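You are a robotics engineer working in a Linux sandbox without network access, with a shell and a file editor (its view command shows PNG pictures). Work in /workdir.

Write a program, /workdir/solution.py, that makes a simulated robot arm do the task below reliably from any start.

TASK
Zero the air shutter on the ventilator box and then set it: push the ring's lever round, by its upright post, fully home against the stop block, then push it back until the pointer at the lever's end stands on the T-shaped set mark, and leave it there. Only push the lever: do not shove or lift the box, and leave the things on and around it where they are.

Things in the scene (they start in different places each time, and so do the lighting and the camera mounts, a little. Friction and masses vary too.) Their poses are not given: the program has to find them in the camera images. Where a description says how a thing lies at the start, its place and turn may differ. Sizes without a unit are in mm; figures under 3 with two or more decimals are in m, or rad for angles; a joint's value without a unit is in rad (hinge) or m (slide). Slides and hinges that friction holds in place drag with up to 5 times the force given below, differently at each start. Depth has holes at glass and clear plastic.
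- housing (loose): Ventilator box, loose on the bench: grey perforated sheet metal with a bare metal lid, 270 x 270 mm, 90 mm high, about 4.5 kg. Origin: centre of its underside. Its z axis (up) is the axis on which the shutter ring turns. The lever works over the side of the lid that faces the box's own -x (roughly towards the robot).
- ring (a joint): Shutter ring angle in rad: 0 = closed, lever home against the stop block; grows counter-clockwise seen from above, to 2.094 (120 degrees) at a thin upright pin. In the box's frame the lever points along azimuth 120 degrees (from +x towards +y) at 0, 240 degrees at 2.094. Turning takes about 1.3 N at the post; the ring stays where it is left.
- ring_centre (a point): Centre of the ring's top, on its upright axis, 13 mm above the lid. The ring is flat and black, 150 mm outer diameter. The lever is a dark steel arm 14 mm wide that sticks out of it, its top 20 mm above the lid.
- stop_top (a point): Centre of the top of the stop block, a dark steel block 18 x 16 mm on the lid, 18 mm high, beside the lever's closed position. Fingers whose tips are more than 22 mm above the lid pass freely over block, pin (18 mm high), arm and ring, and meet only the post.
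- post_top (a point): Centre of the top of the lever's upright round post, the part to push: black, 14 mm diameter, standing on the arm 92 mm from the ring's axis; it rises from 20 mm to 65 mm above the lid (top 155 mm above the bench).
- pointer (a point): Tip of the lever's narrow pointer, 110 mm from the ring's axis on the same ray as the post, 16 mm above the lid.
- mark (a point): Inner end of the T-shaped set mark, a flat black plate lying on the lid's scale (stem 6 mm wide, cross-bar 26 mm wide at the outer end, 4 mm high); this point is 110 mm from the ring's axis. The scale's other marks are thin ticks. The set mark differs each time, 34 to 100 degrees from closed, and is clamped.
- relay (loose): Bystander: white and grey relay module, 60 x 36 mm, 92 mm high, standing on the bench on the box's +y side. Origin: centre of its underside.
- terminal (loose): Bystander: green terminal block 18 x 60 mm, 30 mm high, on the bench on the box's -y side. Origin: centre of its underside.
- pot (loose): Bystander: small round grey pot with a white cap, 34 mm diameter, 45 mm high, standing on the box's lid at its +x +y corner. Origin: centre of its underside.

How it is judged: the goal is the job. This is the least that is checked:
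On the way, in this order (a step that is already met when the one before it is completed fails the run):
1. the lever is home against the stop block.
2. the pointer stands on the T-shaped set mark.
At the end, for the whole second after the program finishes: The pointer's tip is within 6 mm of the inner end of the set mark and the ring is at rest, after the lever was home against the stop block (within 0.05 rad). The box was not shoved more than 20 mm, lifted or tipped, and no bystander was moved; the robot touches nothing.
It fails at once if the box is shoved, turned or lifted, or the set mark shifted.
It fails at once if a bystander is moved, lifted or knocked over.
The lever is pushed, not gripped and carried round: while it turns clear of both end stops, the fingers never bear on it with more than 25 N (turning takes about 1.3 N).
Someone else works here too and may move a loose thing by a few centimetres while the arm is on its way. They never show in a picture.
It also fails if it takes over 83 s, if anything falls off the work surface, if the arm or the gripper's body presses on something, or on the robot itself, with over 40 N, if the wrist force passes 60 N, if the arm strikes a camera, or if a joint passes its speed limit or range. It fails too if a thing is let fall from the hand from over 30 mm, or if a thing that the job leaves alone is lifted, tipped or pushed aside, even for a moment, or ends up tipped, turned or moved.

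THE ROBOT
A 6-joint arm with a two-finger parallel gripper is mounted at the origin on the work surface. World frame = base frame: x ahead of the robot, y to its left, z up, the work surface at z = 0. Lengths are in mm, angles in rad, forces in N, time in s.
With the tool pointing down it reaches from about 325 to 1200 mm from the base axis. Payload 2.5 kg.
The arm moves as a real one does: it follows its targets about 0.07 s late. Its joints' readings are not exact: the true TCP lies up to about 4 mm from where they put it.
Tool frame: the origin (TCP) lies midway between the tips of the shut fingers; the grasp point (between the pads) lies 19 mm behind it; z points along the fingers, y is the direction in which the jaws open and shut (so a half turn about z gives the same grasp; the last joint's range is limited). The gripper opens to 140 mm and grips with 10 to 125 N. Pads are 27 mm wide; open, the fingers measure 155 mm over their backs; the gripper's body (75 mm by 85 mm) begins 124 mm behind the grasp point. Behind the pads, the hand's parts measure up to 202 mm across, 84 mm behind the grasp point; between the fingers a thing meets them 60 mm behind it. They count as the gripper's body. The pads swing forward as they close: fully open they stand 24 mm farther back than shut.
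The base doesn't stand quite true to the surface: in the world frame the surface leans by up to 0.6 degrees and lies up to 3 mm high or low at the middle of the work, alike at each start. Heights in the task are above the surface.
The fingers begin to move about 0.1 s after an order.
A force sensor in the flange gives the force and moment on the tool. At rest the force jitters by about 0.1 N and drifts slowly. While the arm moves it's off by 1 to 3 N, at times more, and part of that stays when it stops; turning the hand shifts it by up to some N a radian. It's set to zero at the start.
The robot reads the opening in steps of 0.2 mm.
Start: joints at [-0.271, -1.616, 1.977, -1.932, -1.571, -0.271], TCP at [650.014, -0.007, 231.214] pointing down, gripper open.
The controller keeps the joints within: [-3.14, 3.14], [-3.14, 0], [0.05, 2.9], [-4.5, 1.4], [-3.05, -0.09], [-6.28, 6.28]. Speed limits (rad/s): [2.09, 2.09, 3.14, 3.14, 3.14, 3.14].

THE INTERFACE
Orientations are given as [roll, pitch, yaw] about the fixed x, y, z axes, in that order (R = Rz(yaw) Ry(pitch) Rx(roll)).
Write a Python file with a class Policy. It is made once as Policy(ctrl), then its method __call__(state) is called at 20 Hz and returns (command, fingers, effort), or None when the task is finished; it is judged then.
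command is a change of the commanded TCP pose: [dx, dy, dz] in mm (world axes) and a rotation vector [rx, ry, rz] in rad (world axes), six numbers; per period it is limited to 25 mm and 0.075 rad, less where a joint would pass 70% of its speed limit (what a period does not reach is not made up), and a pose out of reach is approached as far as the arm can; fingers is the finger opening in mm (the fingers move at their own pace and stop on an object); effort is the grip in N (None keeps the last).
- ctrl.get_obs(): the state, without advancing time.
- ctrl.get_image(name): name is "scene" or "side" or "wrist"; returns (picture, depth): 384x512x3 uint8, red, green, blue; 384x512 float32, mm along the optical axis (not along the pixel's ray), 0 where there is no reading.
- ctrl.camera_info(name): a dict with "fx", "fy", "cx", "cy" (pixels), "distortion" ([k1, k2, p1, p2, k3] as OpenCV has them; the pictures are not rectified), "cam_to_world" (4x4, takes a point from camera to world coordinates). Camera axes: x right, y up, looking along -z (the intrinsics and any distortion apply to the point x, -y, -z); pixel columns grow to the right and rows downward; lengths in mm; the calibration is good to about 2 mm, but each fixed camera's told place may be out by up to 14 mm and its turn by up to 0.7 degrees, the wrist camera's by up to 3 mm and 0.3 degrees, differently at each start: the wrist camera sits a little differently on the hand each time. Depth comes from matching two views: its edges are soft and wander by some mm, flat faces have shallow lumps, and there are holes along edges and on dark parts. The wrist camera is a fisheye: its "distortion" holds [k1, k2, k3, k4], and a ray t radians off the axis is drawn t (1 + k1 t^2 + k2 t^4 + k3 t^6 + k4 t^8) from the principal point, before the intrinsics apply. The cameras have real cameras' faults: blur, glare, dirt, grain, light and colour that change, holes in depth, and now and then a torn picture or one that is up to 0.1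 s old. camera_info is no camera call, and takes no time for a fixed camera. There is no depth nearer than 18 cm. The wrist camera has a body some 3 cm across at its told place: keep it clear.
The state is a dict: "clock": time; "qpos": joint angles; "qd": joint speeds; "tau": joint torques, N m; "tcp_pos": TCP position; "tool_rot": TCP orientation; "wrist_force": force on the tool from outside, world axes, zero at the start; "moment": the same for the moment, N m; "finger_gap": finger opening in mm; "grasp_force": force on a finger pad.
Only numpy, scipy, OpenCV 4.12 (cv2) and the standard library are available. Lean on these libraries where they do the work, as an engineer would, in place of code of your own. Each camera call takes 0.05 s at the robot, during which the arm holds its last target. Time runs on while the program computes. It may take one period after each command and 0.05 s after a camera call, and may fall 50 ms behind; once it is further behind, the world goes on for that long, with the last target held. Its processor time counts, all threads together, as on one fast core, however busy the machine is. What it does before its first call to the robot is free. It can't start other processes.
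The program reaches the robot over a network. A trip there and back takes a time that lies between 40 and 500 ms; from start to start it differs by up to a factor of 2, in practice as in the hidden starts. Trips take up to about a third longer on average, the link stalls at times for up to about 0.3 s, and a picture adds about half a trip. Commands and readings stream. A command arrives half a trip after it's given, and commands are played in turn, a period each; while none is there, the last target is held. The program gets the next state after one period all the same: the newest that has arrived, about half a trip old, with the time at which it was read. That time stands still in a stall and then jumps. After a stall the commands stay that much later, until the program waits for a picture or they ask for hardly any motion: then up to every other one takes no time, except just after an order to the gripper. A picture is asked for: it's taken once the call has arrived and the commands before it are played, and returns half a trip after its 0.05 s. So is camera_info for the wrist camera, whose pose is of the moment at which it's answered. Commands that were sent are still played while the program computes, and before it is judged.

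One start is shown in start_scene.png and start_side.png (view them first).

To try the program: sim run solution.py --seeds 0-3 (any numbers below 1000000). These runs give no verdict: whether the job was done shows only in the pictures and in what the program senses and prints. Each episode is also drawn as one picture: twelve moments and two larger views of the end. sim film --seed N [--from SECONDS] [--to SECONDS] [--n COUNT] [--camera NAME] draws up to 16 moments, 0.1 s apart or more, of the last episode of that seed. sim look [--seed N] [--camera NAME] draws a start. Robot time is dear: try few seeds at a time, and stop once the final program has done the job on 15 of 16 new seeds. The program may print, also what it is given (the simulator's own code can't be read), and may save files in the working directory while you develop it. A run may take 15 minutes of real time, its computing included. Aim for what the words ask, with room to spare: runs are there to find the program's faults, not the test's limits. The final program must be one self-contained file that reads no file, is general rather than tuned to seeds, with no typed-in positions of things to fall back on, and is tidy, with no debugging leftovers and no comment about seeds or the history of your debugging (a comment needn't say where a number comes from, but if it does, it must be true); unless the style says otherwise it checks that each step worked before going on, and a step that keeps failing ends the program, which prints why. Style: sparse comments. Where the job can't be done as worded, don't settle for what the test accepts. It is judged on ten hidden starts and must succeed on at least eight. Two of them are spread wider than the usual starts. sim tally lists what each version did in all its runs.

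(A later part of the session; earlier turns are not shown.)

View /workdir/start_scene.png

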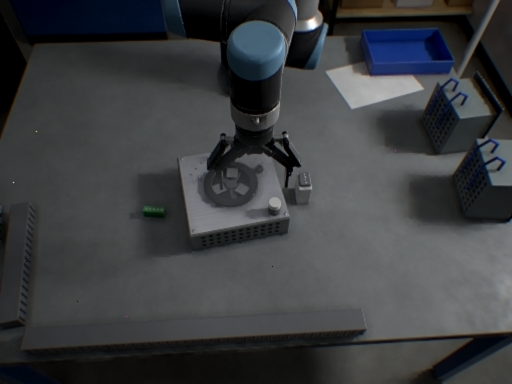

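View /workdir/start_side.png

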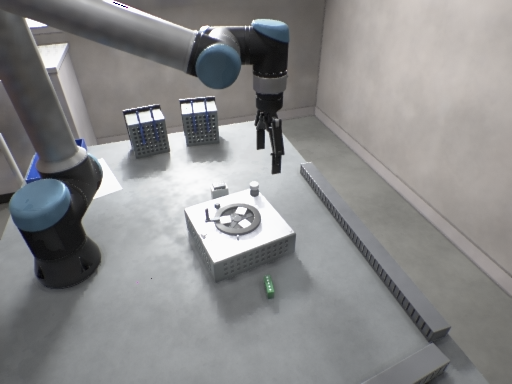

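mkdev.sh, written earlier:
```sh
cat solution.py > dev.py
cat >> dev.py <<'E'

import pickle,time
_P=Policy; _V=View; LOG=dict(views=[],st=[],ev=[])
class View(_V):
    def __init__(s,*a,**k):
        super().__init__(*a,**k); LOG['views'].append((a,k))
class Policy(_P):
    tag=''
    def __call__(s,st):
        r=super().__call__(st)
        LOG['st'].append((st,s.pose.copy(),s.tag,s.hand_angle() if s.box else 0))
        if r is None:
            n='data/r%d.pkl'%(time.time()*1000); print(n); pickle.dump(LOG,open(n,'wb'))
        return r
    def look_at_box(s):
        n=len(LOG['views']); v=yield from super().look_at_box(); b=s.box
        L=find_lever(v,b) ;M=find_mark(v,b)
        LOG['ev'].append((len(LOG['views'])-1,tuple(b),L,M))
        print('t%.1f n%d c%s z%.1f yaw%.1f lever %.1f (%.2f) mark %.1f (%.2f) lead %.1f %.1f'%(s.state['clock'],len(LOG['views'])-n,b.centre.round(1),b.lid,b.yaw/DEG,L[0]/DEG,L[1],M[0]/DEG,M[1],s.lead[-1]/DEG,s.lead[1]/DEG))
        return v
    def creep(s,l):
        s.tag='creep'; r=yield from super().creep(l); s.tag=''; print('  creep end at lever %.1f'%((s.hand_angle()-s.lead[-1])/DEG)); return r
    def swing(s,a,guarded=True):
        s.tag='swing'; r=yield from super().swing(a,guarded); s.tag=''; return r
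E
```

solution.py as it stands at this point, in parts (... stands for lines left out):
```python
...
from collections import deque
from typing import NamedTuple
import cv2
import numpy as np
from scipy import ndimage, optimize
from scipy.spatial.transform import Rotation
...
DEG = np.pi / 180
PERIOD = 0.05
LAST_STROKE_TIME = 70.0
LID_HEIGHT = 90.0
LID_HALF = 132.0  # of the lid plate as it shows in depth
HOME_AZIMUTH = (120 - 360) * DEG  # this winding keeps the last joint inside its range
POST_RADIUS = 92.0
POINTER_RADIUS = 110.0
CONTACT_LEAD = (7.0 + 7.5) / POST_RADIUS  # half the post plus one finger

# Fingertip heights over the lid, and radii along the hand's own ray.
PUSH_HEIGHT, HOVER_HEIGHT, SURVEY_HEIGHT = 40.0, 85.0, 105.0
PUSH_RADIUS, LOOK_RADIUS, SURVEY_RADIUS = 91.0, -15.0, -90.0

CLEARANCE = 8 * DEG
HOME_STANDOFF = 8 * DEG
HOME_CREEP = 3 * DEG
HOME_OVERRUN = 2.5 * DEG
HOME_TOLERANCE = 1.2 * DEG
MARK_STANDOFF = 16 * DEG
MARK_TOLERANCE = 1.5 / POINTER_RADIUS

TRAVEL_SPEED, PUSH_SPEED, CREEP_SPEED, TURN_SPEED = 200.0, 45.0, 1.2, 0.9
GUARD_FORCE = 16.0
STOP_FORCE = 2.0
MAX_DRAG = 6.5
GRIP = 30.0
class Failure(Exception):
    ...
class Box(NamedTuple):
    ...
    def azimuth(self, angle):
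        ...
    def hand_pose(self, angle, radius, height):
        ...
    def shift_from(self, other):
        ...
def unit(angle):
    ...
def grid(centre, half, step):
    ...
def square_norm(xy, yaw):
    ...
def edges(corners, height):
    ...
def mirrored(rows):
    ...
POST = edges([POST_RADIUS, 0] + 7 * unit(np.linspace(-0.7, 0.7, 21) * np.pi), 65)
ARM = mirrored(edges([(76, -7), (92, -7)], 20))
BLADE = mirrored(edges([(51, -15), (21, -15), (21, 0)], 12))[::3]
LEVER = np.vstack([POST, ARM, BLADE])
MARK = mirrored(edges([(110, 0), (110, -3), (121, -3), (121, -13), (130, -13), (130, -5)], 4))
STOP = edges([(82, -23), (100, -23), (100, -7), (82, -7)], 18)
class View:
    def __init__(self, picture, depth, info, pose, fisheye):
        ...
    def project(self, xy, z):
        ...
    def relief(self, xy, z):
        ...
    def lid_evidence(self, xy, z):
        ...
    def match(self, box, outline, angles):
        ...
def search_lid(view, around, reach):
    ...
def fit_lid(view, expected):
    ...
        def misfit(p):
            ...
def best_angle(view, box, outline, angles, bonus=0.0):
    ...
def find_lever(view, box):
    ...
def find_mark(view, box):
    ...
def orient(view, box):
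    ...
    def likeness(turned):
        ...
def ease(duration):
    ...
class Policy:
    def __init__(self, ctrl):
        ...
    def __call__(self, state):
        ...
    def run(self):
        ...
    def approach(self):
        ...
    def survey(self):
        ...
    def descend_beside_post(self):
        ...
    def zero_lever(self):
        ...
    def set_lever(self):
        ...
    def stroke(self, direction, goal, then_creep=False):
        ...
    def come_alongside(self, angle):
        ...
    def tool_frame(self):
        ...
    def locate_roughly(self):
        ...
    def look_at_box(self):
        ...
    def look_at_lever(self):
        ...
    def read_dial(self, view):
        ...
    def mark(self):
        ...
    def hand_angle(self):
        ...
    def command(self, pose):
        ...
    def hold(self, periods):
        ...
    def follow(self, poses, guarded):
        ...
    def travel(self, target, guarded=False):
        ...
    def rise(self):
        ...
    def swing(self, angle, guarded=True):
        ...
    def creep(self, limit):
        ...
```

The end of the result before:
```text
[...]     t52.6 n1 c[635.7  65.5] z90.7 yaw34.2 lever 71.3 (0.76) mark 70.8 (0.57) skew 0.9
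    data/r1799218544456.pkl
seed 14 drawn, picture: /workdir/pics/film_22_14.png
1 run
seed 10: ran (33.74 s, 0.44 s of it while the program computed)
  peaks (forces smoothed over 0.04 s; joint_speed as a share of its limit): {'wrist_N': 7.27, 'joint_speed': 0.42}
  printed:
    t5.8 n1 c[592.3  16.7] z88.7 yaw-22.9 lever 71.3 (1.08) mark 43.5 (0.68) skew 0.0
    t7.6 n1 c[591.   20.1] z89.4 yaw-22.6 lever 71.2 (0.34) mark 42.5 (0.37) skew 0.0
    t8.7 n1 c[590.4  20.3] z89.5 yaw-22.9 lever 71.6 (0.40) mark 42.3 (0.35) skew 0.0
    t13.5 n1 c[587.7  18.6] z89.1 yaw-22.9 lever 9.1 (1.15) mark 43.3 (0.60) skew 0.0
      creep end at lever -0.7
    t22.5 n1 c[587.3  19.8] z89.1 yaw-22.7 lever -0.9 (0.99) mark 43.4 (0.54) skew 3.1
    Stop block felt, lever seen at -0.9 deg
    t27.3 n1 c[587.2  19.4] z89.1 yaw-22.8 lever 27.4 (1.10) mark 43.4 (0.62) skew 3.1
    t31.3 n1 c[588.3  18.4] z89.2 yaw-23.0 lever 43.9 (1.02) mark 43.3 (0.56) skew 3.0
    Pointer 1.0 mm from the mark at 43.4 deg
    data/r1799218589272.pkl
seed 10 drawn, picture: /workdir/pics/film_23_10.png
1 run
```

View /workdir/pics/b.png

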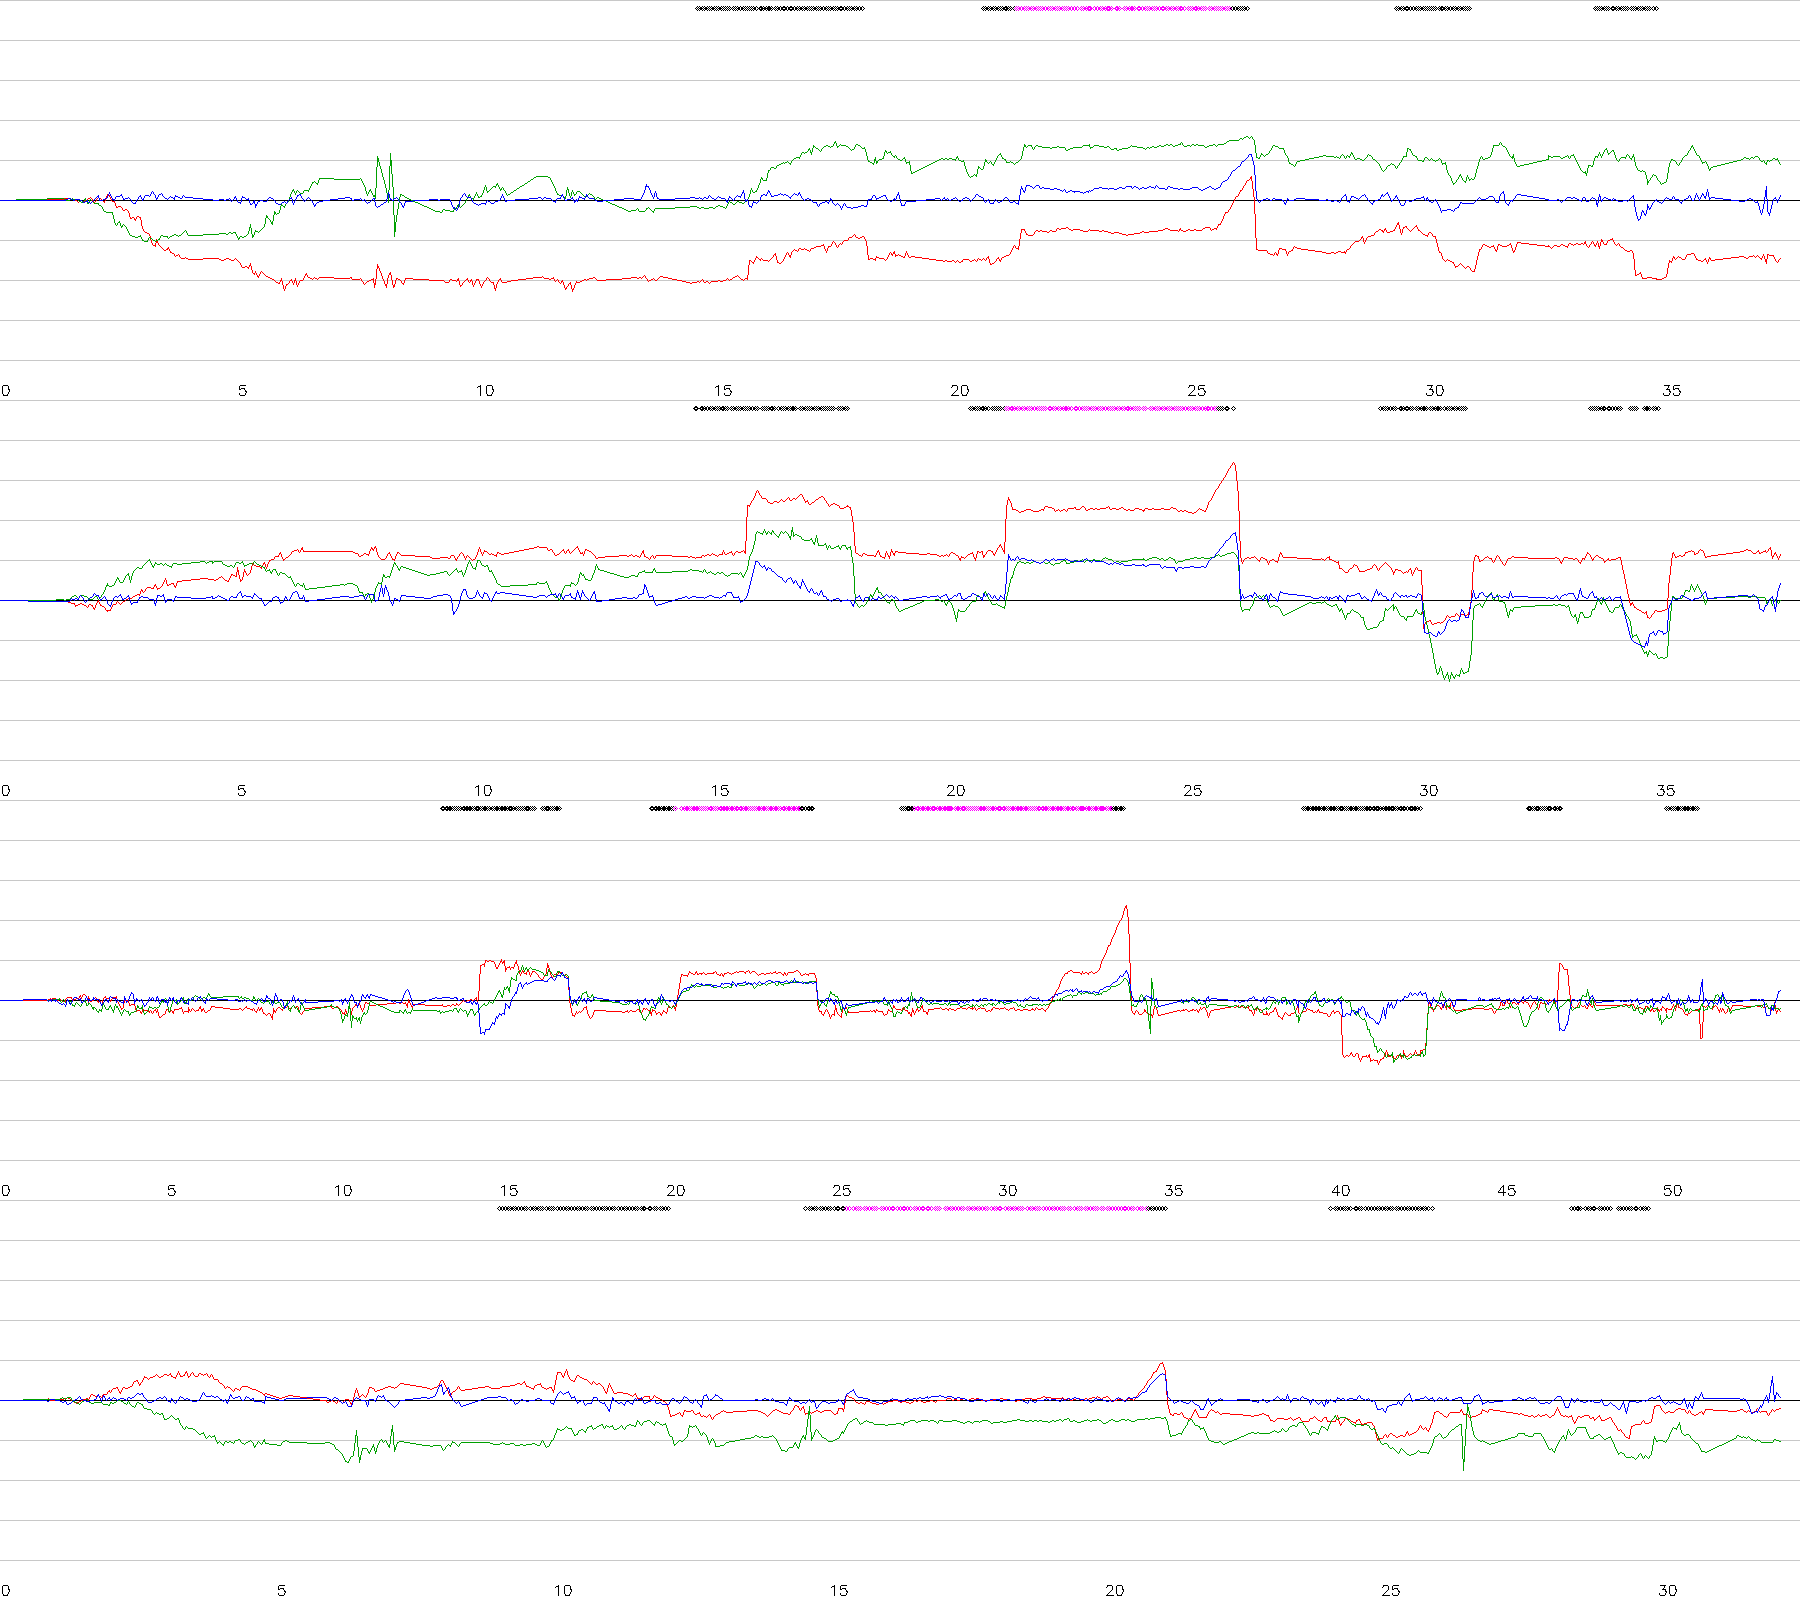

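```bash
cd /workdir; sed -i 's/^HOME_STANDOFF = 8/HOME_STANDOFF = 10/' solution.py; sed -n 1,45p solution.py; sed -n '/^class Policy/,$p' solution.py
```

```text
"""Push the shutter lever home, then onto the set mark, with the backs of the shut fingers.

Angles on the box are ring angles: 0 at the stop block, growing counter-clockwise.
"""
from collections import deque
from typing import NamedTuple

import cv2
import numpy as np
from scipy import ndimage, optimize
from scipy.spatial.transform import Rotation

cv2.setNumThreads(1)

DEG = np.pi / 180
PERIOD = 0.05
LAST_STROKE_TIME = 70.0

LID_HEIGHT = 90.0
LID_HALF = 132.0  # of the lid plate as it shows in depth
HOME_AZIMUTH = (120 - 360) * DEG  # this winding keeps the last joint inside its range
POST_RADIUS = 92.0
POINTER_RADIUS = 110.0
CONTACT_LEAD = (7.0 + 7.5) / POST_RADIUS  # half the post plus one finger

# Fingertip heights over the lid, and radii along the hand's own ray.
PUSH_HEIGHT, HOVER_HEIGHT, SURVEY_HEIGHT = 40.0, 85.0, 105.0
PUSH_RADIUS, LOOK_RADIUS, SURVEY_RADIUS = 91.0, -15.0, -90.0

CLEARANCE = 8 * DEG
HOME_STANDOFF = 10 * DEG
HOME_CREEP = 3 * DEG
HOME_OVERRUN = 2.5 * DEG
HOME_TOLERANCE = 1.2 * DEG
MARK_STANDOFF = 16 * DEG
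MARK_TOLERANCE = 1.5 / POINTER_RADIUS

TRAVEL_SPEED, PUSH_SPEED, CREEP_SPEED, TURN_SPEED = 200.0, 45.0, 1.2, 0.9
GUARD_FORCE = 16.0
STOP_FORCE = 2.0
MAX_DRAG = 6.5
GRIP = 30.0


class Failure(Exception):
class Policy:
    def __init__(self, ctrl):
        self.ctrl = ctrl
        self.state = ctrl.get_obs()
        self.pose = np.r_[self.state["tcp_pos"], self.state["tool_rot"][2]]
        self.wrist_info = self.hand_to_camera = None
        self.box = self.lever = None
        self.mark_readings = []
        self.skew = 0.0  # ring angle of the fingers as the camera has it, less the commanded one
        self.steps = self.run()

    def __call__(self, state):
        self.state = state
        return next(self.steps, None)

    def run(self):
        try:
            yield from self.approach()
            yield from self.zero_lever()
            yield from self.set_lever()
        except Failure as failure:
            print(f"Gave up: {failure}")
        yield from self.rise()
        yield from self.hold(6)

    # The job

    def approach(self):
        self.wrist_info = self.ctrl.camera_info("wrist")
        self.hand_to_camera = np.linalg.inv(self.tool_frame()) @ self.wrist_info["cam_to_world"]
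        self.box = self.locate_roughly()
        for _ in range(3):
            yield from self.survey()
            if (yield from self.descend_beside_post()):
                return
            yield from self.rise()
        raise Failure("could not come down beside the post")

    def survey(self):
        for angle in (60, 60, 45, 75):
            aimed_at = self.box
            yield from self.travel(aimed_at.hand_pose(angle * DEG, SURVEY_RADIUS, SURVEY_HEIGHT))
            view = yield from self.look_at_box()
            self.box = orient(view, self.box)
            if self.box.shift_from(aimed_at) < 50 and self.read_dial(view):
                return
        raise Failure("the lever was not found on the box")

    def descend_beside_post(self):
        """Returns False if the way is blocked or the box is moved meanwhile."""
        angle = self.lever + CONTACT_LEAD + CLEARANCE
        for height in (HOVER_HEIGHT, PUSH_HEIGHT):
            aimed_at = self.box
            if not (yield from self.travel(aimed_at.hand_pose(angle, PUSH_RADIUS, height), guarded=True)):
                return False
            yield from self.look_at_box()
            if self.box.shift_from(aimed_at) > 10:
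                print(f"The box is {self.box.shift_from(aimed_at):.0f} mm from where it was seen")
                return False
        return True

    def zero_lever(self):
        if self.lever > HOME_STANDOFF:
            yield from self.stroke(-1, HOME_STANDOFF)
        for _ in range(3):
            if self.lever > 2 * HOME_STANDOFF:
                yield from self.stroke(-1, HOME_STANDOFF)
                continue
            felt = yield from self.stroke(-1, HOME_CREEP, then_creep=True)
            if felt and self.lever < HOME_TOLERANCE:
                print(f"Stop block felt, lever seen at {self.lever / DEG:.1f} deg")
                return
        raise Failure(f"the lever, at {self.lever / DEG:.1f} deg, was not both felt and seen at the stop block")

    def set_lever(self):
        for angle in (40, 65, 90):
            if self.mark() is None:
                yield from self.travel(self.box.hand_pose(angle * DEG, LOOK_RADIUS, PUSH_HEIGHT))
                yield from self.look_at_lever()
        if self.mark() is None:
            raise Failure("the set mark was not seen twice in one place")
        yield from self.stroke(1, self.mark() - MARK_STANDOFF)
        for _ in range(5):
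            miss = self.mark() - self.lever
            if abs(miss) < MARK_TOLERANCE or self.state["clock"] > LAST_STROKE_TIME:
                break
            yield from self.stroke(1 if miss > 0 else -1, self.mark())
        miss = abs(self.mark() - self.lever)
        if miss > 2 * MARK_TOLERANCE:
            raise Failure(f"the pointer stays {miss * POINTER_RADIUS:.1f} mm off the mark")
        print(f"Pointer {miss * POINTER_RADIUS:.1f} mm from the mark at {self.mark() / DEG:.1f} deg")

    def stroke(self, direction, goal, then_creep=False):
        """Push the lever to the goal, draw back over the ring and measure where it stands.

        Returns whether the stop block was felt.
        """
        lead = direction * CONTACT_LEAD + self.skew
        alongside = yield from self.come_alongside(self.lever - lead - direction * CLEARANCE)
        free = alongside and (yield from self.swing(goal - lead))
        felt = free and then_creep and (yield from self.creep(-HOME_OVERRUN - lead))
        reached = self.pose
        if alongside:
            yield from self.swing(self.hand_angle() - direction * CLEARANCE / 2, guarded=False)
        yield from self.travel(self.box.hand_pose(self.hand_angle(), LOOK_RADIUS, PUSH_HEIGHT))
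        yield from self.look_at_lever()
        post = self.box.centre + POST_RADIUS * unit(self.box.azimuth(self.lever))
        skew = (post - reached[:2]) @ unit(reached[3] + np.pi / 2) / POST_RADIUS - direction * CONTACT_LEAD
        if free and not felt and abs(skew) < CLEARANCE:
            self.skew = skew
        return felt

    def come_alongside(self, angle):
        """Reach the post's circle at the angle; inside the ring, turn first."""
        if np.linalg.norm(self.pose[:2] - self.box.centre) < PUSH_RADIUS / 2:
            yield from self.travel(self.box.hand_pose(angle, LOOK_RADIUS, PUSH_HEIGHT))
        return (yield from self.travel(self.box.hand_pose(angle, PUSH_RADIUS, PUSH_HEIGHT), guarded=True))

    # Seeing

    def tool_frame(self):
        self.state = self.ctrl.get_obs()
        frame = np.eye(4)
        frame[:3, :3] = Rotation.from_euler("xyz", self.state["tool_rot"]).as_matrix()
        frame[:3, 3] = self.state["tcp_pos"]
        return frame

    def locate_roughly(self):
        for _ in range(3):
            fits = []
            for name in ("scene", "side"):
                info = self.ctrl.camera_info(name)
                view = View(*self.ctrl.get_image(name), info, np.array(info["cam_to_world"]), fisheye=False)
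                fits.append(search_lid(view, self.pose[:2], 480))
            score, box = max(fits, key=lambda fit: fit[0])
            if score > 0.5:
                return box
        raise Failure("the fixed cameras do not show the box")

    def look_at_box(self):
        for _ in range(4):
            yield from self.hold(5)
            picture, depth = self.ctrl.get_image("wrist")
            tool = self.tool_frame()
            if np.linalg.norm(tool[:3, 3] - self.pose[:3]) > 2:
                problem = "the arm does not reach its target"
                continue
            view = View(picture, depth, self.wrist_info, tool @ self.hand_to_camera, fisheye=True)
            box = fit_lid(view, self.box)
            if box is not None:
                self.box = box
                return view
            problem = "the wrist camera does not show the lid"
        raise Failure(problem)

    def look_at_lever(self):
        for _ in range(4):
            view = yield from self.look_at_box()
            if self.read_dial(view):
                return
            aside = self.box.hand_pose(self.hand_angle() + 10 * DEG, 2 * LOOK_RADIUS, PUSH_HEIGHT)
            yield from self.travel(aside)
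        raise Failure("the wrist camera does not show the lever")

    def read_dial(self, view):
        lever, score = find_lever(view, self.box)
        if score < 0.45:
            return False
        self.lever = lever
        mark, score = find_mark(view, self.box)
        if score > 0.2 and abs(mark - lever) > MARK_STANDOFF - 4 * DEG:
            self.mark_readings.append(mark)
        return True

    def mark(self):
        """The mean of the largest group of readings that agree; None unless two do."""
        readings = np.array(self.mark_readings)
        agree = np.abs(readings[:, None] - readings) < DEG
        if not len(readings) or agree.sum(1).max() < 2:
            return None
        return readings[agree[agree.sum(1).argmax()]].mean()

    # Moving

    def hand_angle(self):
        return self.pose[3] - self.box.azimuth(0)

    def command(self, pose):
        change, self.pose = pose - self.pose, pose
        return np.r_[change[:3], 0, 0, change[3]], 0.0, GRIP

    def hold(self, periods):
        for _ in range(periods):
            yield self.command(self.pose)

    def follow(self, poses, guarded):
        """Returns False if stopped by a jump in force; the sensor's zero wanders as the hand turns."""
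        recent = deque(maxlen=7)
        for pose in poses:
            recent.append(np.array(self.state["wrist_force"]))
            if guarded and np.linalg.norm(recent[-1] - recent[0]) > GUARD_FORCE:
                print("Stopped by an unexpected force")
                return False
            yield self.command(pose)
        return True

    def travel(self, target, guarded=False):
        change = target - self.pose
        duration = max(np.linalg.norm(change[:3]) / TRAVEL_SPEED, abs(change[3]) / TURN_SPEED)
        return (yield from self.follow(self.pose + ease(duration)[:, None] * change, guarded))

    def rise(self):
        yield from self.travel(np.r_[self.pose[:2], max(self.pose[2], LID_HEIGHT + SURVEY_HEIGHT), self.pose[3]])

    def swing(self, angle, guarded=True):
        start = self.hand_angle()
        angles = start + ease(abs(angle - start) * POST_RADIUS / PUSH_SPEED) * (angle - start)
        return (yield from self.follow((self.box.hand_pose(a, PUSH_RADIUS, PUSH_HEIGHT) for a in angles), guarded))

    def creep(self, limit):
        """Inch clockwise until the force rises over the ring's drag; False if the limit comes first."""
        yield from self.hold(8)
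        step = CREEP_SPEED * PERIOD / POST_RADIUS
        angles = np.r_[np.arange(self.hand_angle(), limit, -step), [limit] * 10]
        backwards = unit(self.pose[3] + np.pi / 2)
        already_dragging = self.lever > HOME_CREEP + DEG
        rise = STOP_FORCE if already_dragging else STOP_FORCE + MAX_DRAG
        forces = []
        for angle in angles:
            yield self.command(self.box.hand_pose(angle, PUSH_RADIUS, PUSH_HEIGHT))
            forces.append(self.state["wrist_force"][:2] @ backwards)
            if len(forces) > 20 and min(forces[-2:]) > np.median(forces[10:30]) + rise:
                return True
        return False
```

```bash
cd /workdir; python3 - <<'E'
s=open('solution.py').read()
def rep(a,b):
    global s
    assert s.count(a)==1,a
    s=s.replace(a,b)
rep('''            if np.linalg.norm(tool[:3, 3] - self.pose[:3]) > 2:
                problem = "the arm does not reach its target"
''','''            turn = (self.state["tool_rot"][2] - self.pose[3] + np.pi) % (2 * np.pi) - np.pi
            if np.linalg.norm(tool[:3, 3] - self.pose[:3]) > 2 or abs(turn) > DEG:
                target, self.pose = self.pose, np.r_[tool[:3, 3], self.pose[3] + turn]
                yield from self.travel(target, guarded=True)
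                problem = "the arm does not reach its target"
''')
rep('duration = max(np.linalg','duration = np.hypot(np.linalg')
rep('''        rise = STOP_FORCE if''','''        threshold = STOP_FORCE if''')
rep('+ rise:','+ threshold:')
open('solution.py','w').write(s)
E
sim run solution.py --seeds 100-107
```

```text
seed 100: ran (35.18 s, 0.28 s of it while the program computed)
  peaks (forces smoothed over 0.04 s; joint_speed as a share of its limit): {'wrist_N': 12.69, 'joint_speed': 0.43}
  printed:
    Stop block felt, lever seen at -0.3 deg
    Pointer 1.4 mm from the mark at 74.2 deg
seed 101: ran (35.47 s, 0.17 s of it while the program computed)
  peaks (forces smoothed over 0.04 s; joint_speed as a share of its limit): {'wrist_N': 14.83, 'joint_speed': 0.4}
  printed:
    Stop block felt, lever seen at -0.5 deg
    Pointer 0.7 mm from the mark at 95.5 deg
seed 102: ran (35.28 s, 0.32 s of it while the program computed)
  peaks (forces smoothed over 0.04 s; joint_speed as a share of its limit): {'wrist_N': 14.01, 'joint_speed': 0.4}
  printed:
    Stop block felt, lever seen at -0.3 deg
    Pointer 0.1 mm from the mark at 65.1 deg
seed 103: ran (35.47 s, 0.38 s of it while the program computed)
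  peaks (forces smoothed over 0.04 s; joint_speed as a share of its limit): {'wrist_N': 14.13, 'joint_speed': 0.41}
  printed:
    Stop block felt, lever seen at -0.1 deg
    Pointer 0.4 mm from the mark at 41.3 deg
seed 104: ran (34.5 s, 0.27 s of it while the program computed)
  peaks (forces smoothed over 0.04 s; joint_speed as a share of its limit): {'wrist_N': 8.84, 'joint_speed': 0.42}
  printed:
    Stop block felt, lever seen at -0.4 deg
    Pointer 0.3 mm from the mark at 84.3 deg
seed 105: ran (33.71 s, 0.4 s of it while the program computed)
  peaks (forces smoothed over 0.04 s; joint_speed as a share of its limit): {'wrist_N': 8.77, 'joint_speed': 0.43}
  printed:
    Stop block felt, lever seen at -0.7 deg
    Pointer 0.1 mm from the mark at 48.4 deg
seed 106: ran (37.72 s, 0.25 s of it while the program computed)
  peaks (forces smoothed over 0.04 s; joint_speed as a share of its limit): {'wrist_N': 9.17, 'joint_speed': 0.4}
  printed:
    Stop block felt, lever seen at -0.4 deg
    Pointer 0.4 mm from the mark at 43.5 deg
seed 107: ran (35.03 s, 0.37 s of it while the program computed)
  peaks (forces smoothed over 0.04 s; joint_speed as a share of its limit): {'wrist_N': 15.81, 'joint_speed': 0.43}
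  printed:
    Stop block felt, lever seen at -0.8 deg
    Pointer 0.4 mm from the mark at 39.7 deg
seed 100 drawn, picture: /workdir/pics/film_31_100.png
seed 101 drawn, picture: /workdir/pics/film_31_101.png
seed 102 drawn, picture: /workdir/pics/film_31_102.png
seed 103 drawn, picture: /workdir/pics/film_31_103.png
seed 104 drawn, picture: /workdir/pics/film_31_104.png
seed 105 drawn, picture: /workdir/pics/film_31_105.png
seed 106 drawn, picture: /workdir/pics/film_31_106.png
seed 107 drawn, picture: /workdir/pics/film_31_107.png
8 run
```

```bash
cd /workdir; sim run solution.py --seeds 108-115; cat > sheet.py <<'E'
import cv2,glob,numpy as np
W=[];S=[]
for n in range(100,116):
    im=cv2.imread(sorted(glob.glob(f'pics/film_*_{n}.png'))[-1])
    w=cv2.resize(im[675+150:675+270,240:370],None,fx=3.4,fy=3.4,interpolation=cv2.INTER_CUBIC); w=cv2.normalize(w,None,0,255,cv2.NORM_MINMAX)
    cv2.putText(w,str(n),(5,20),0,.7,(0,0,255),2); W.append(w)
    a=im[:225,:300].astype('f4'); b=im[450:675,900:].astype('f4')
    s=cv2.resize(np.dstack([a.mean(2),b.mean(2),b.mean(2)])[50:205,40:260].astype('u1'),None,fx=2,fy=2,interpolation=cv2.INTER_CUBIC); S.append(cv2.normalize(s,None,0,255,cv2.NORM_MINMAX))
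for L,f in((W,'b'),(S,'c')): cv2.imwrite(f'pics/{f}.png',np.vstack([np.hstack(L[i:i+4]) for i in range(0,16,4)]))
E
python3 sheet.py
```

View /workdir/pics/b.png

View /workdir/pics/c.png

```text
seed 108: ran (36.38 s, 0.51 s of it while the program computed)
  peaks (forces smoothed over 0.04 s; joint_speed as a share of its limit): {'wrist_N': 9.5, 'joint_speed': 0.42}
  printed:
    Stop block felt, lever seen at -0.6 deg
    Pointer 0.8 mm from the mark at 39.3 deg
seed 109: ran (35.65 s, 0.39 s of it while the program computed)
  peaks (forces smoothed over 0.04 s; joint_speed as a share of its limit): {'wrist_N': 10.39, 'joint_speed': 0.42}
  printed:
    Stop block felt, lever seen at -0.4 deg
    Pointer 0.2 mm from the mark at 47.4 deg
seed 110: ran (33.77 s, 0.17 s of it while the program computed)
  peaks (forces smoothed over 0.04 s; joint_speed as a share of its limit): {'wrist_N': 10.66, 'joint_speed': 0.43}
  printed:
    Stop block felt, lever seen at -0.6 deg
    Pointer 0.3 mm from the mark at 92.4 deg
seed 111: ran (33.61 s, 0.26 s of it while the program computed)
  peaks (forces smoothed over 0.04 s; joint_speed as a share of its limit): {'wrist_N': 12.5, 'joint_speed': 0.41}
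  printed:
    Stop block felt, lever seen at -0.3 deg
    Pointer 0.0 mm from the mark at 41.9 deg
seed 112: ran (34.92 s, 0.53 s of it while the program computed)
  peaks (forces smoothed over 0.04 s; joint_speed as a share of its limit): {'wrist_N': 9.44, 'joint_speed': 0.43}
  printed:
    Stop block felt, lever seen at -0.6 deg
    Pointer 0.1 mm from the mark at 67.2 deg
seed 113: ran (36.55 s, 0.3 s of it while the program computed)
  peaks (forces smoothed over 0.04 s; joint_speed as a share of its limit): {'wrist_N': 9.73, 'joint_speed': 0.39}
  printed:
    Stop block felt, lever seen at 0.0 deg
    Pointer 0.4 mm from the mark at 100.6 deg
seed 114: ran (35.73 s, 0.45 s of it while the program computed)
  peaks (forces smoothed over 0.04 s; joint_speed as a share of its limit): {'wrist_N': 15.23, 'joint_speed': 0.43}
  printed:
    Stop block felt, lever seen at 0.4 deg
    Pointer 0.4 mm from the mark at 77.3 deg
seed 115: ran (32.9 s, 0.54 s of it while the program computed)
  peaks (forces smoothed over 0.04 s; joint_speed as a share of its limit): {'wrist_N': 10.47, 'joint_speed': 0.42}
  printed:
    Stop block felt, lever seen at -0.5 deg
    Pointer 0.6 mm from the mark at 42.2 deg
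seed 108 drawn, picture: /workdir/pics/film_39_108.png
seed 109 drawn, picture: /workdir/pics/film_39_109.png
seed 110 drawn, picture: /workdir/pics/film_39_110.png
seed 111 drawn, picture: /workdir/pics/film_39_111.png
seed 112 drawn, picture: /workdir/pics/film_39_112.png
seed 113 drawn, picture: /workdir/pics/film_39_113.png
seed 114 drawn, picture: /workdir/pics/film_39_114.png
seed 115 drawn, picture: /workdir/pics/film_39_115.png
8 run
```

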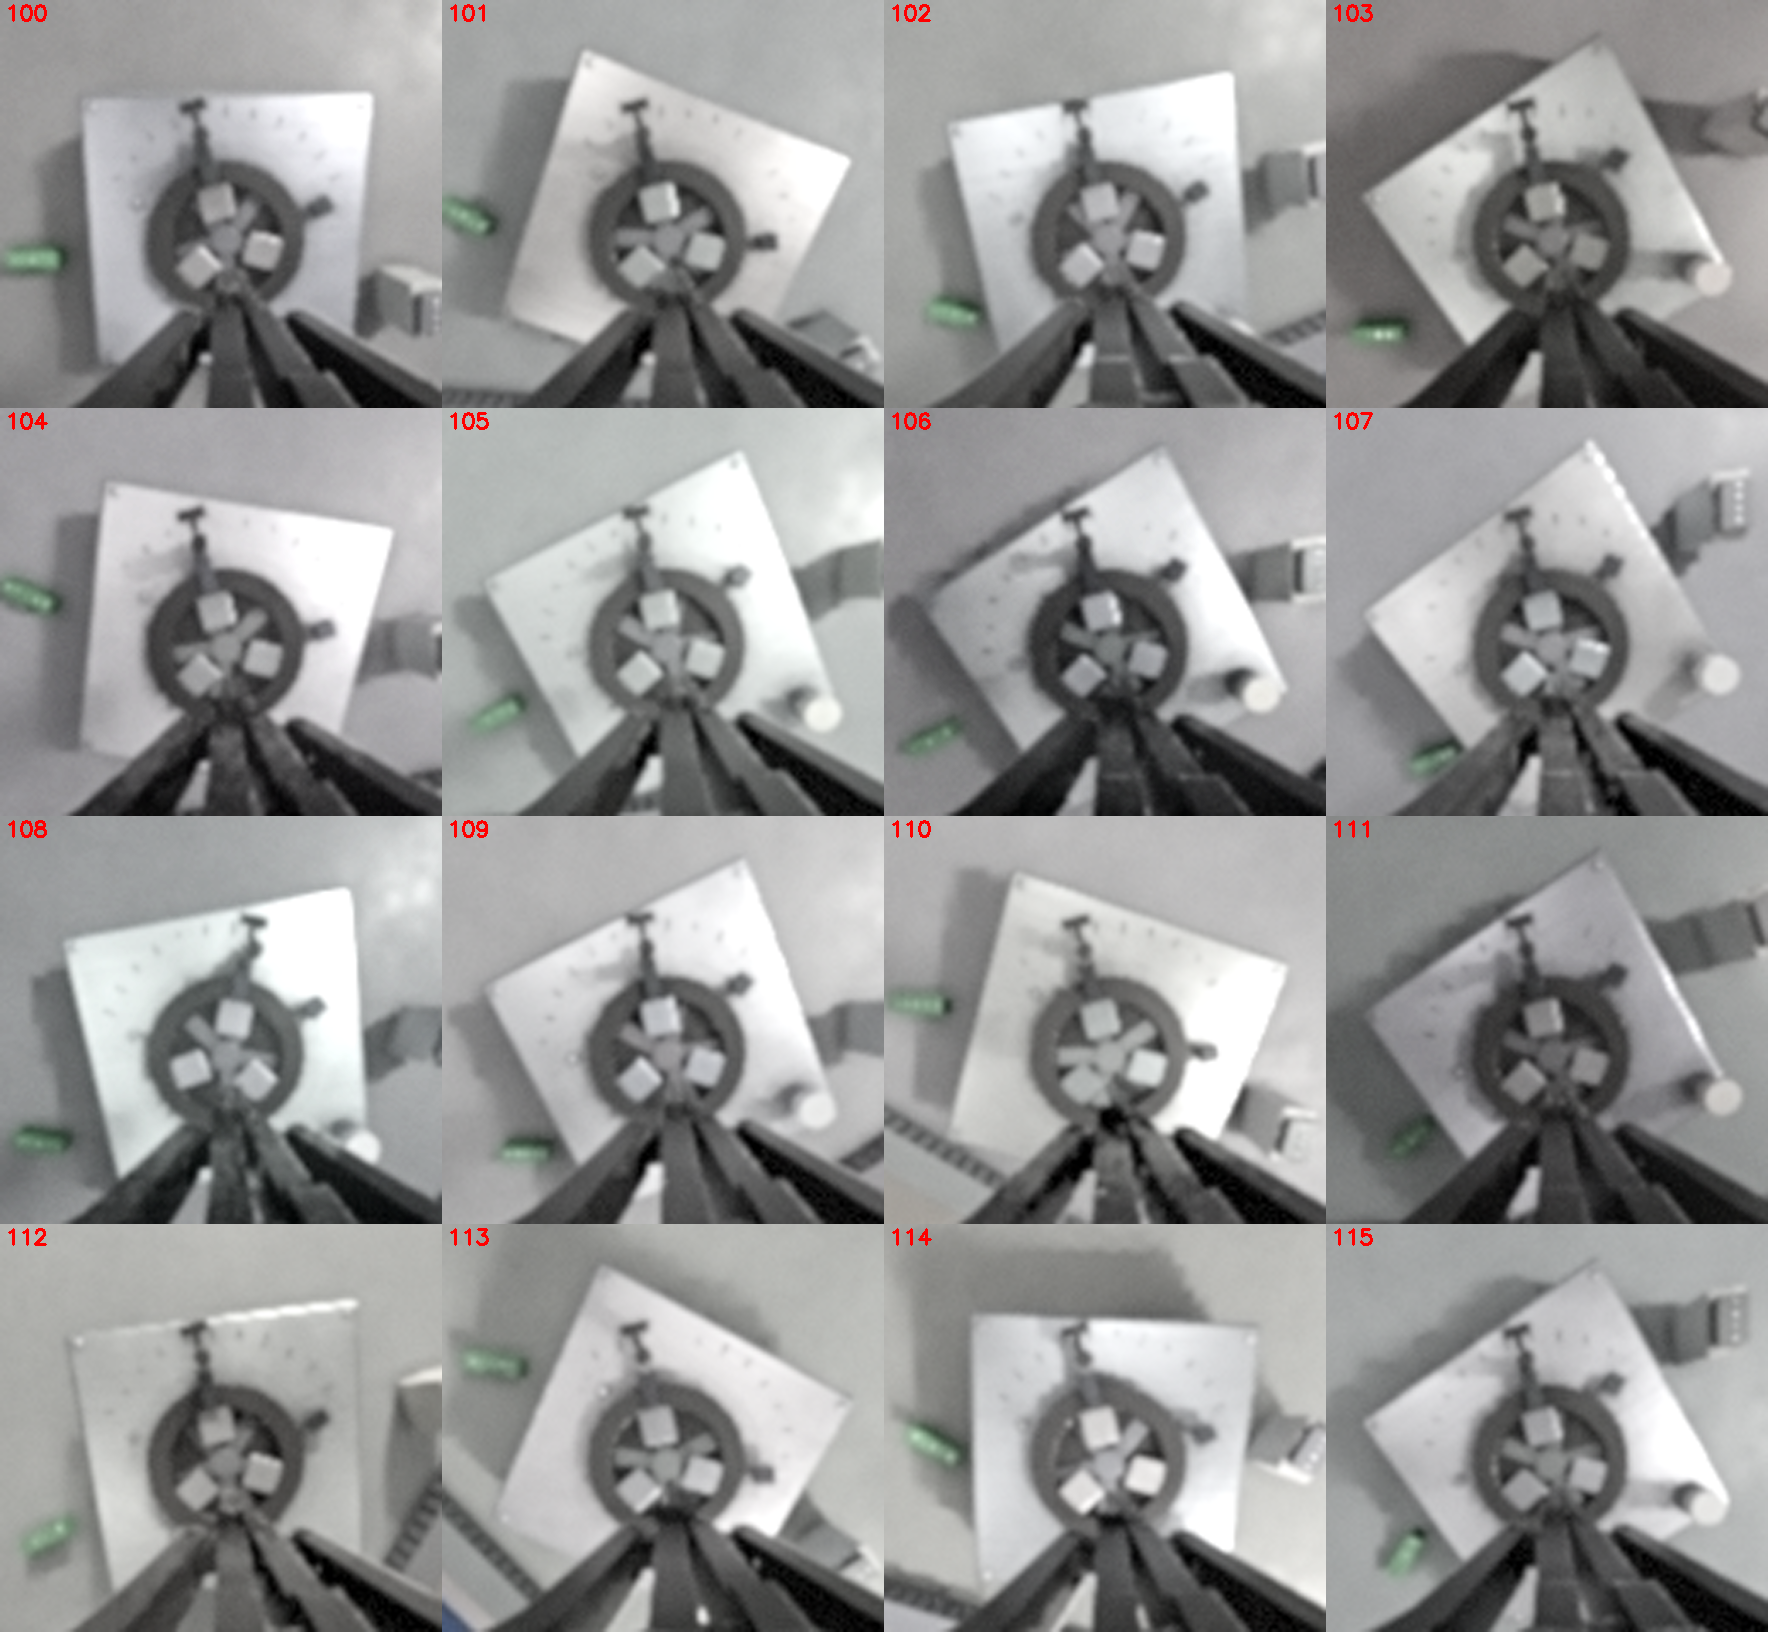

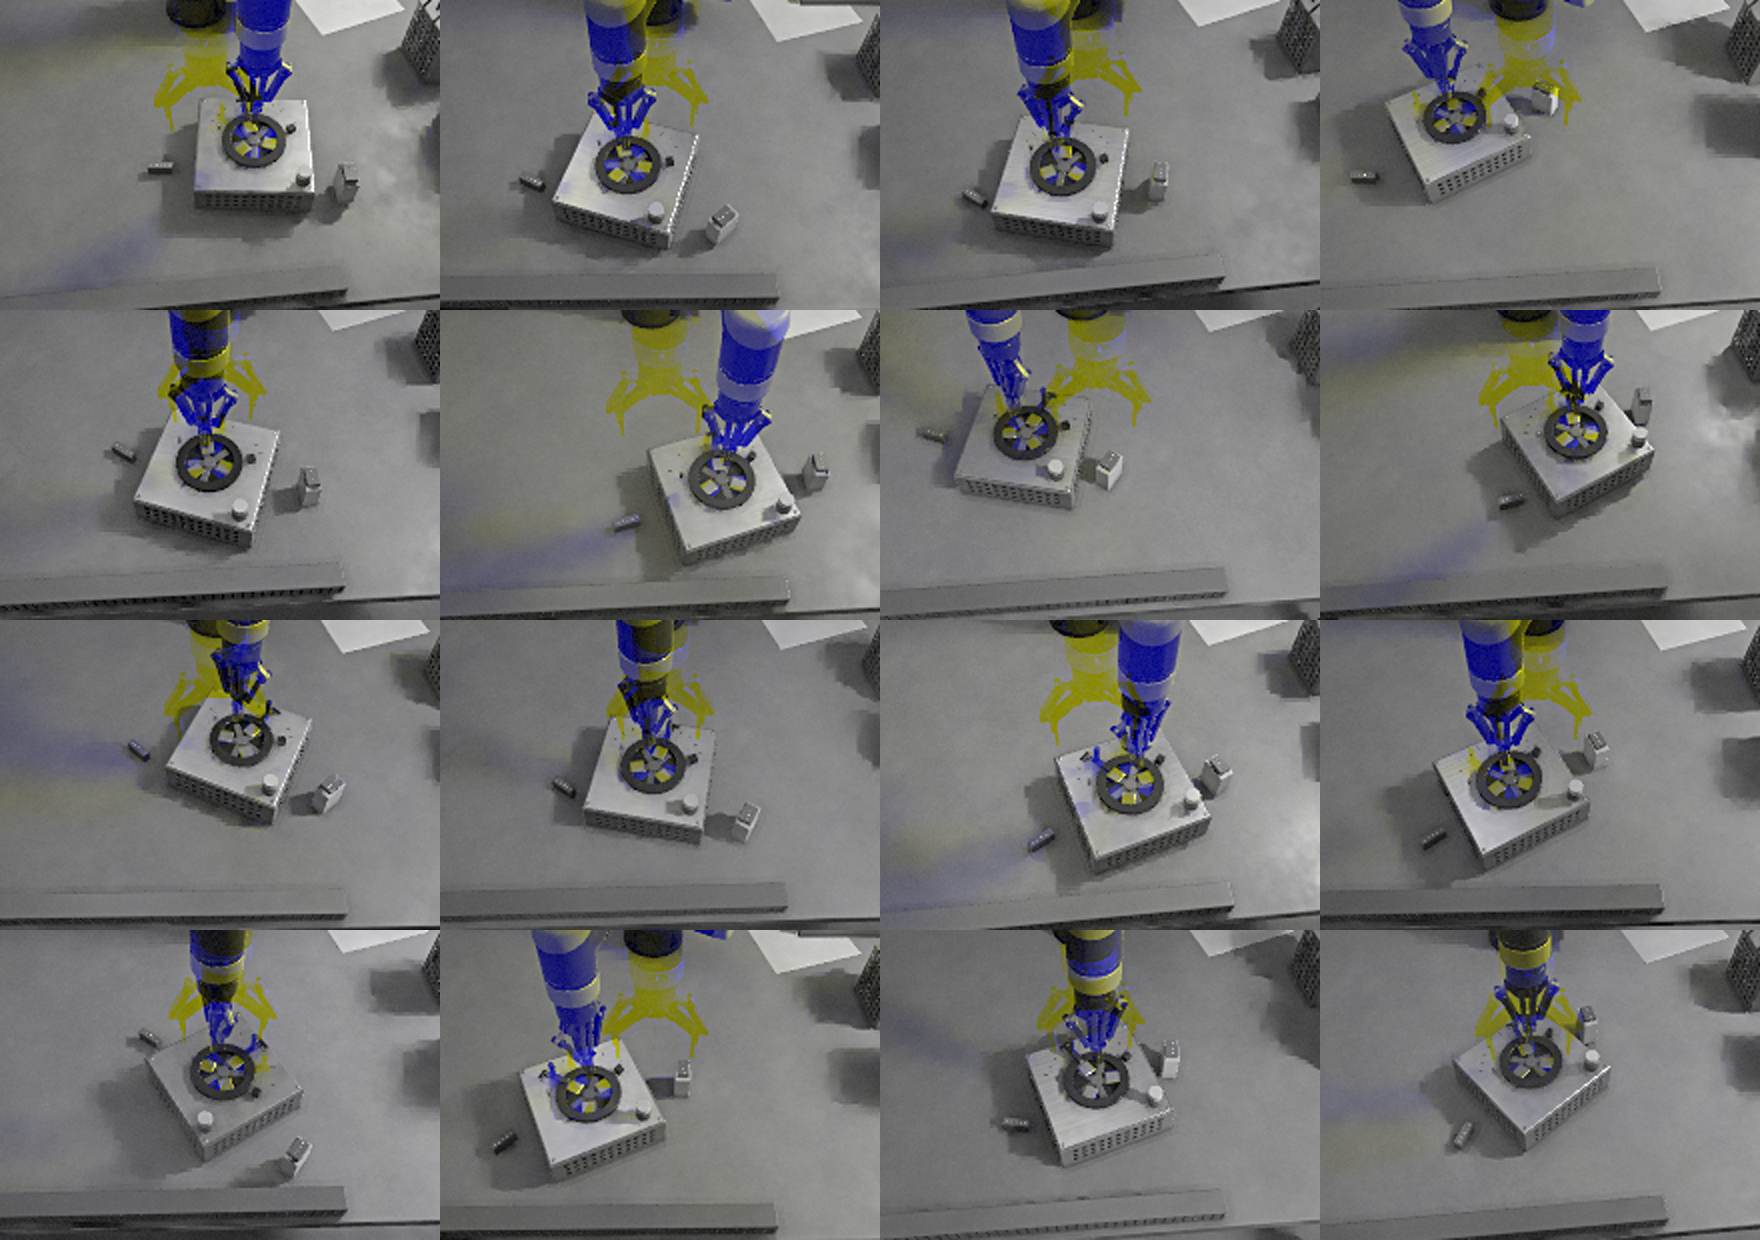

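```bash
cd /workdir; sim tally; rm -rf dev*.py probe.py base.py geo.py t.py t2.py v.py plot.py ends.py sheet.py mkdev.sh data old __pycache__; ls
```

```text
version 1, probe.py: 2 runs, on seeds 0-1; peak wrist force 3 N, highest fall 0 mm, largest shift of a thing to be left alone 0 mm
version 2, probe.py: 6 runs, on seeds 1-6; peak wrist force 2 N, highest fall 0 mm, largest shift of a thing to be left alone 0 mm
version 3, dev.py: 3 runs, on seeds 0-2; peak wrist force 23 N, highest fall 0 mm, largest shift of a thing to be left alone 0 mm
version 4, dev.py: 8 runs, on seeds 10-17; peak wrist force 15 N, highest fall 0 mm, largest shift of a thing to be left alone 0 mm
version 5, dev1.py: 2 runs, on seeds 15-16; peak wrist force 16 N, highest fall 0 mm, largest shift of a thing to be left alone 0 mm
version 6, dev2.py: 1 runs, on seeds 14; peak wrist force 13 N, highest fall 0 mm, largest shift of a thing to be left alone 0 mm
version 7, dev.py: 1 runs, on seeds 10; peak wrist force 7 N, highest fall 0 mm, largest shift of a thing to be left alone 0 mm
version 8, solution.py as it stands: 16 runs, on seeds 100-115; peak wrist force 16 N, highest fall 0 mm, largest shift of a thing to be left alone 0 mm
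pics
solution.py
start_scene.png
start_side.png
```

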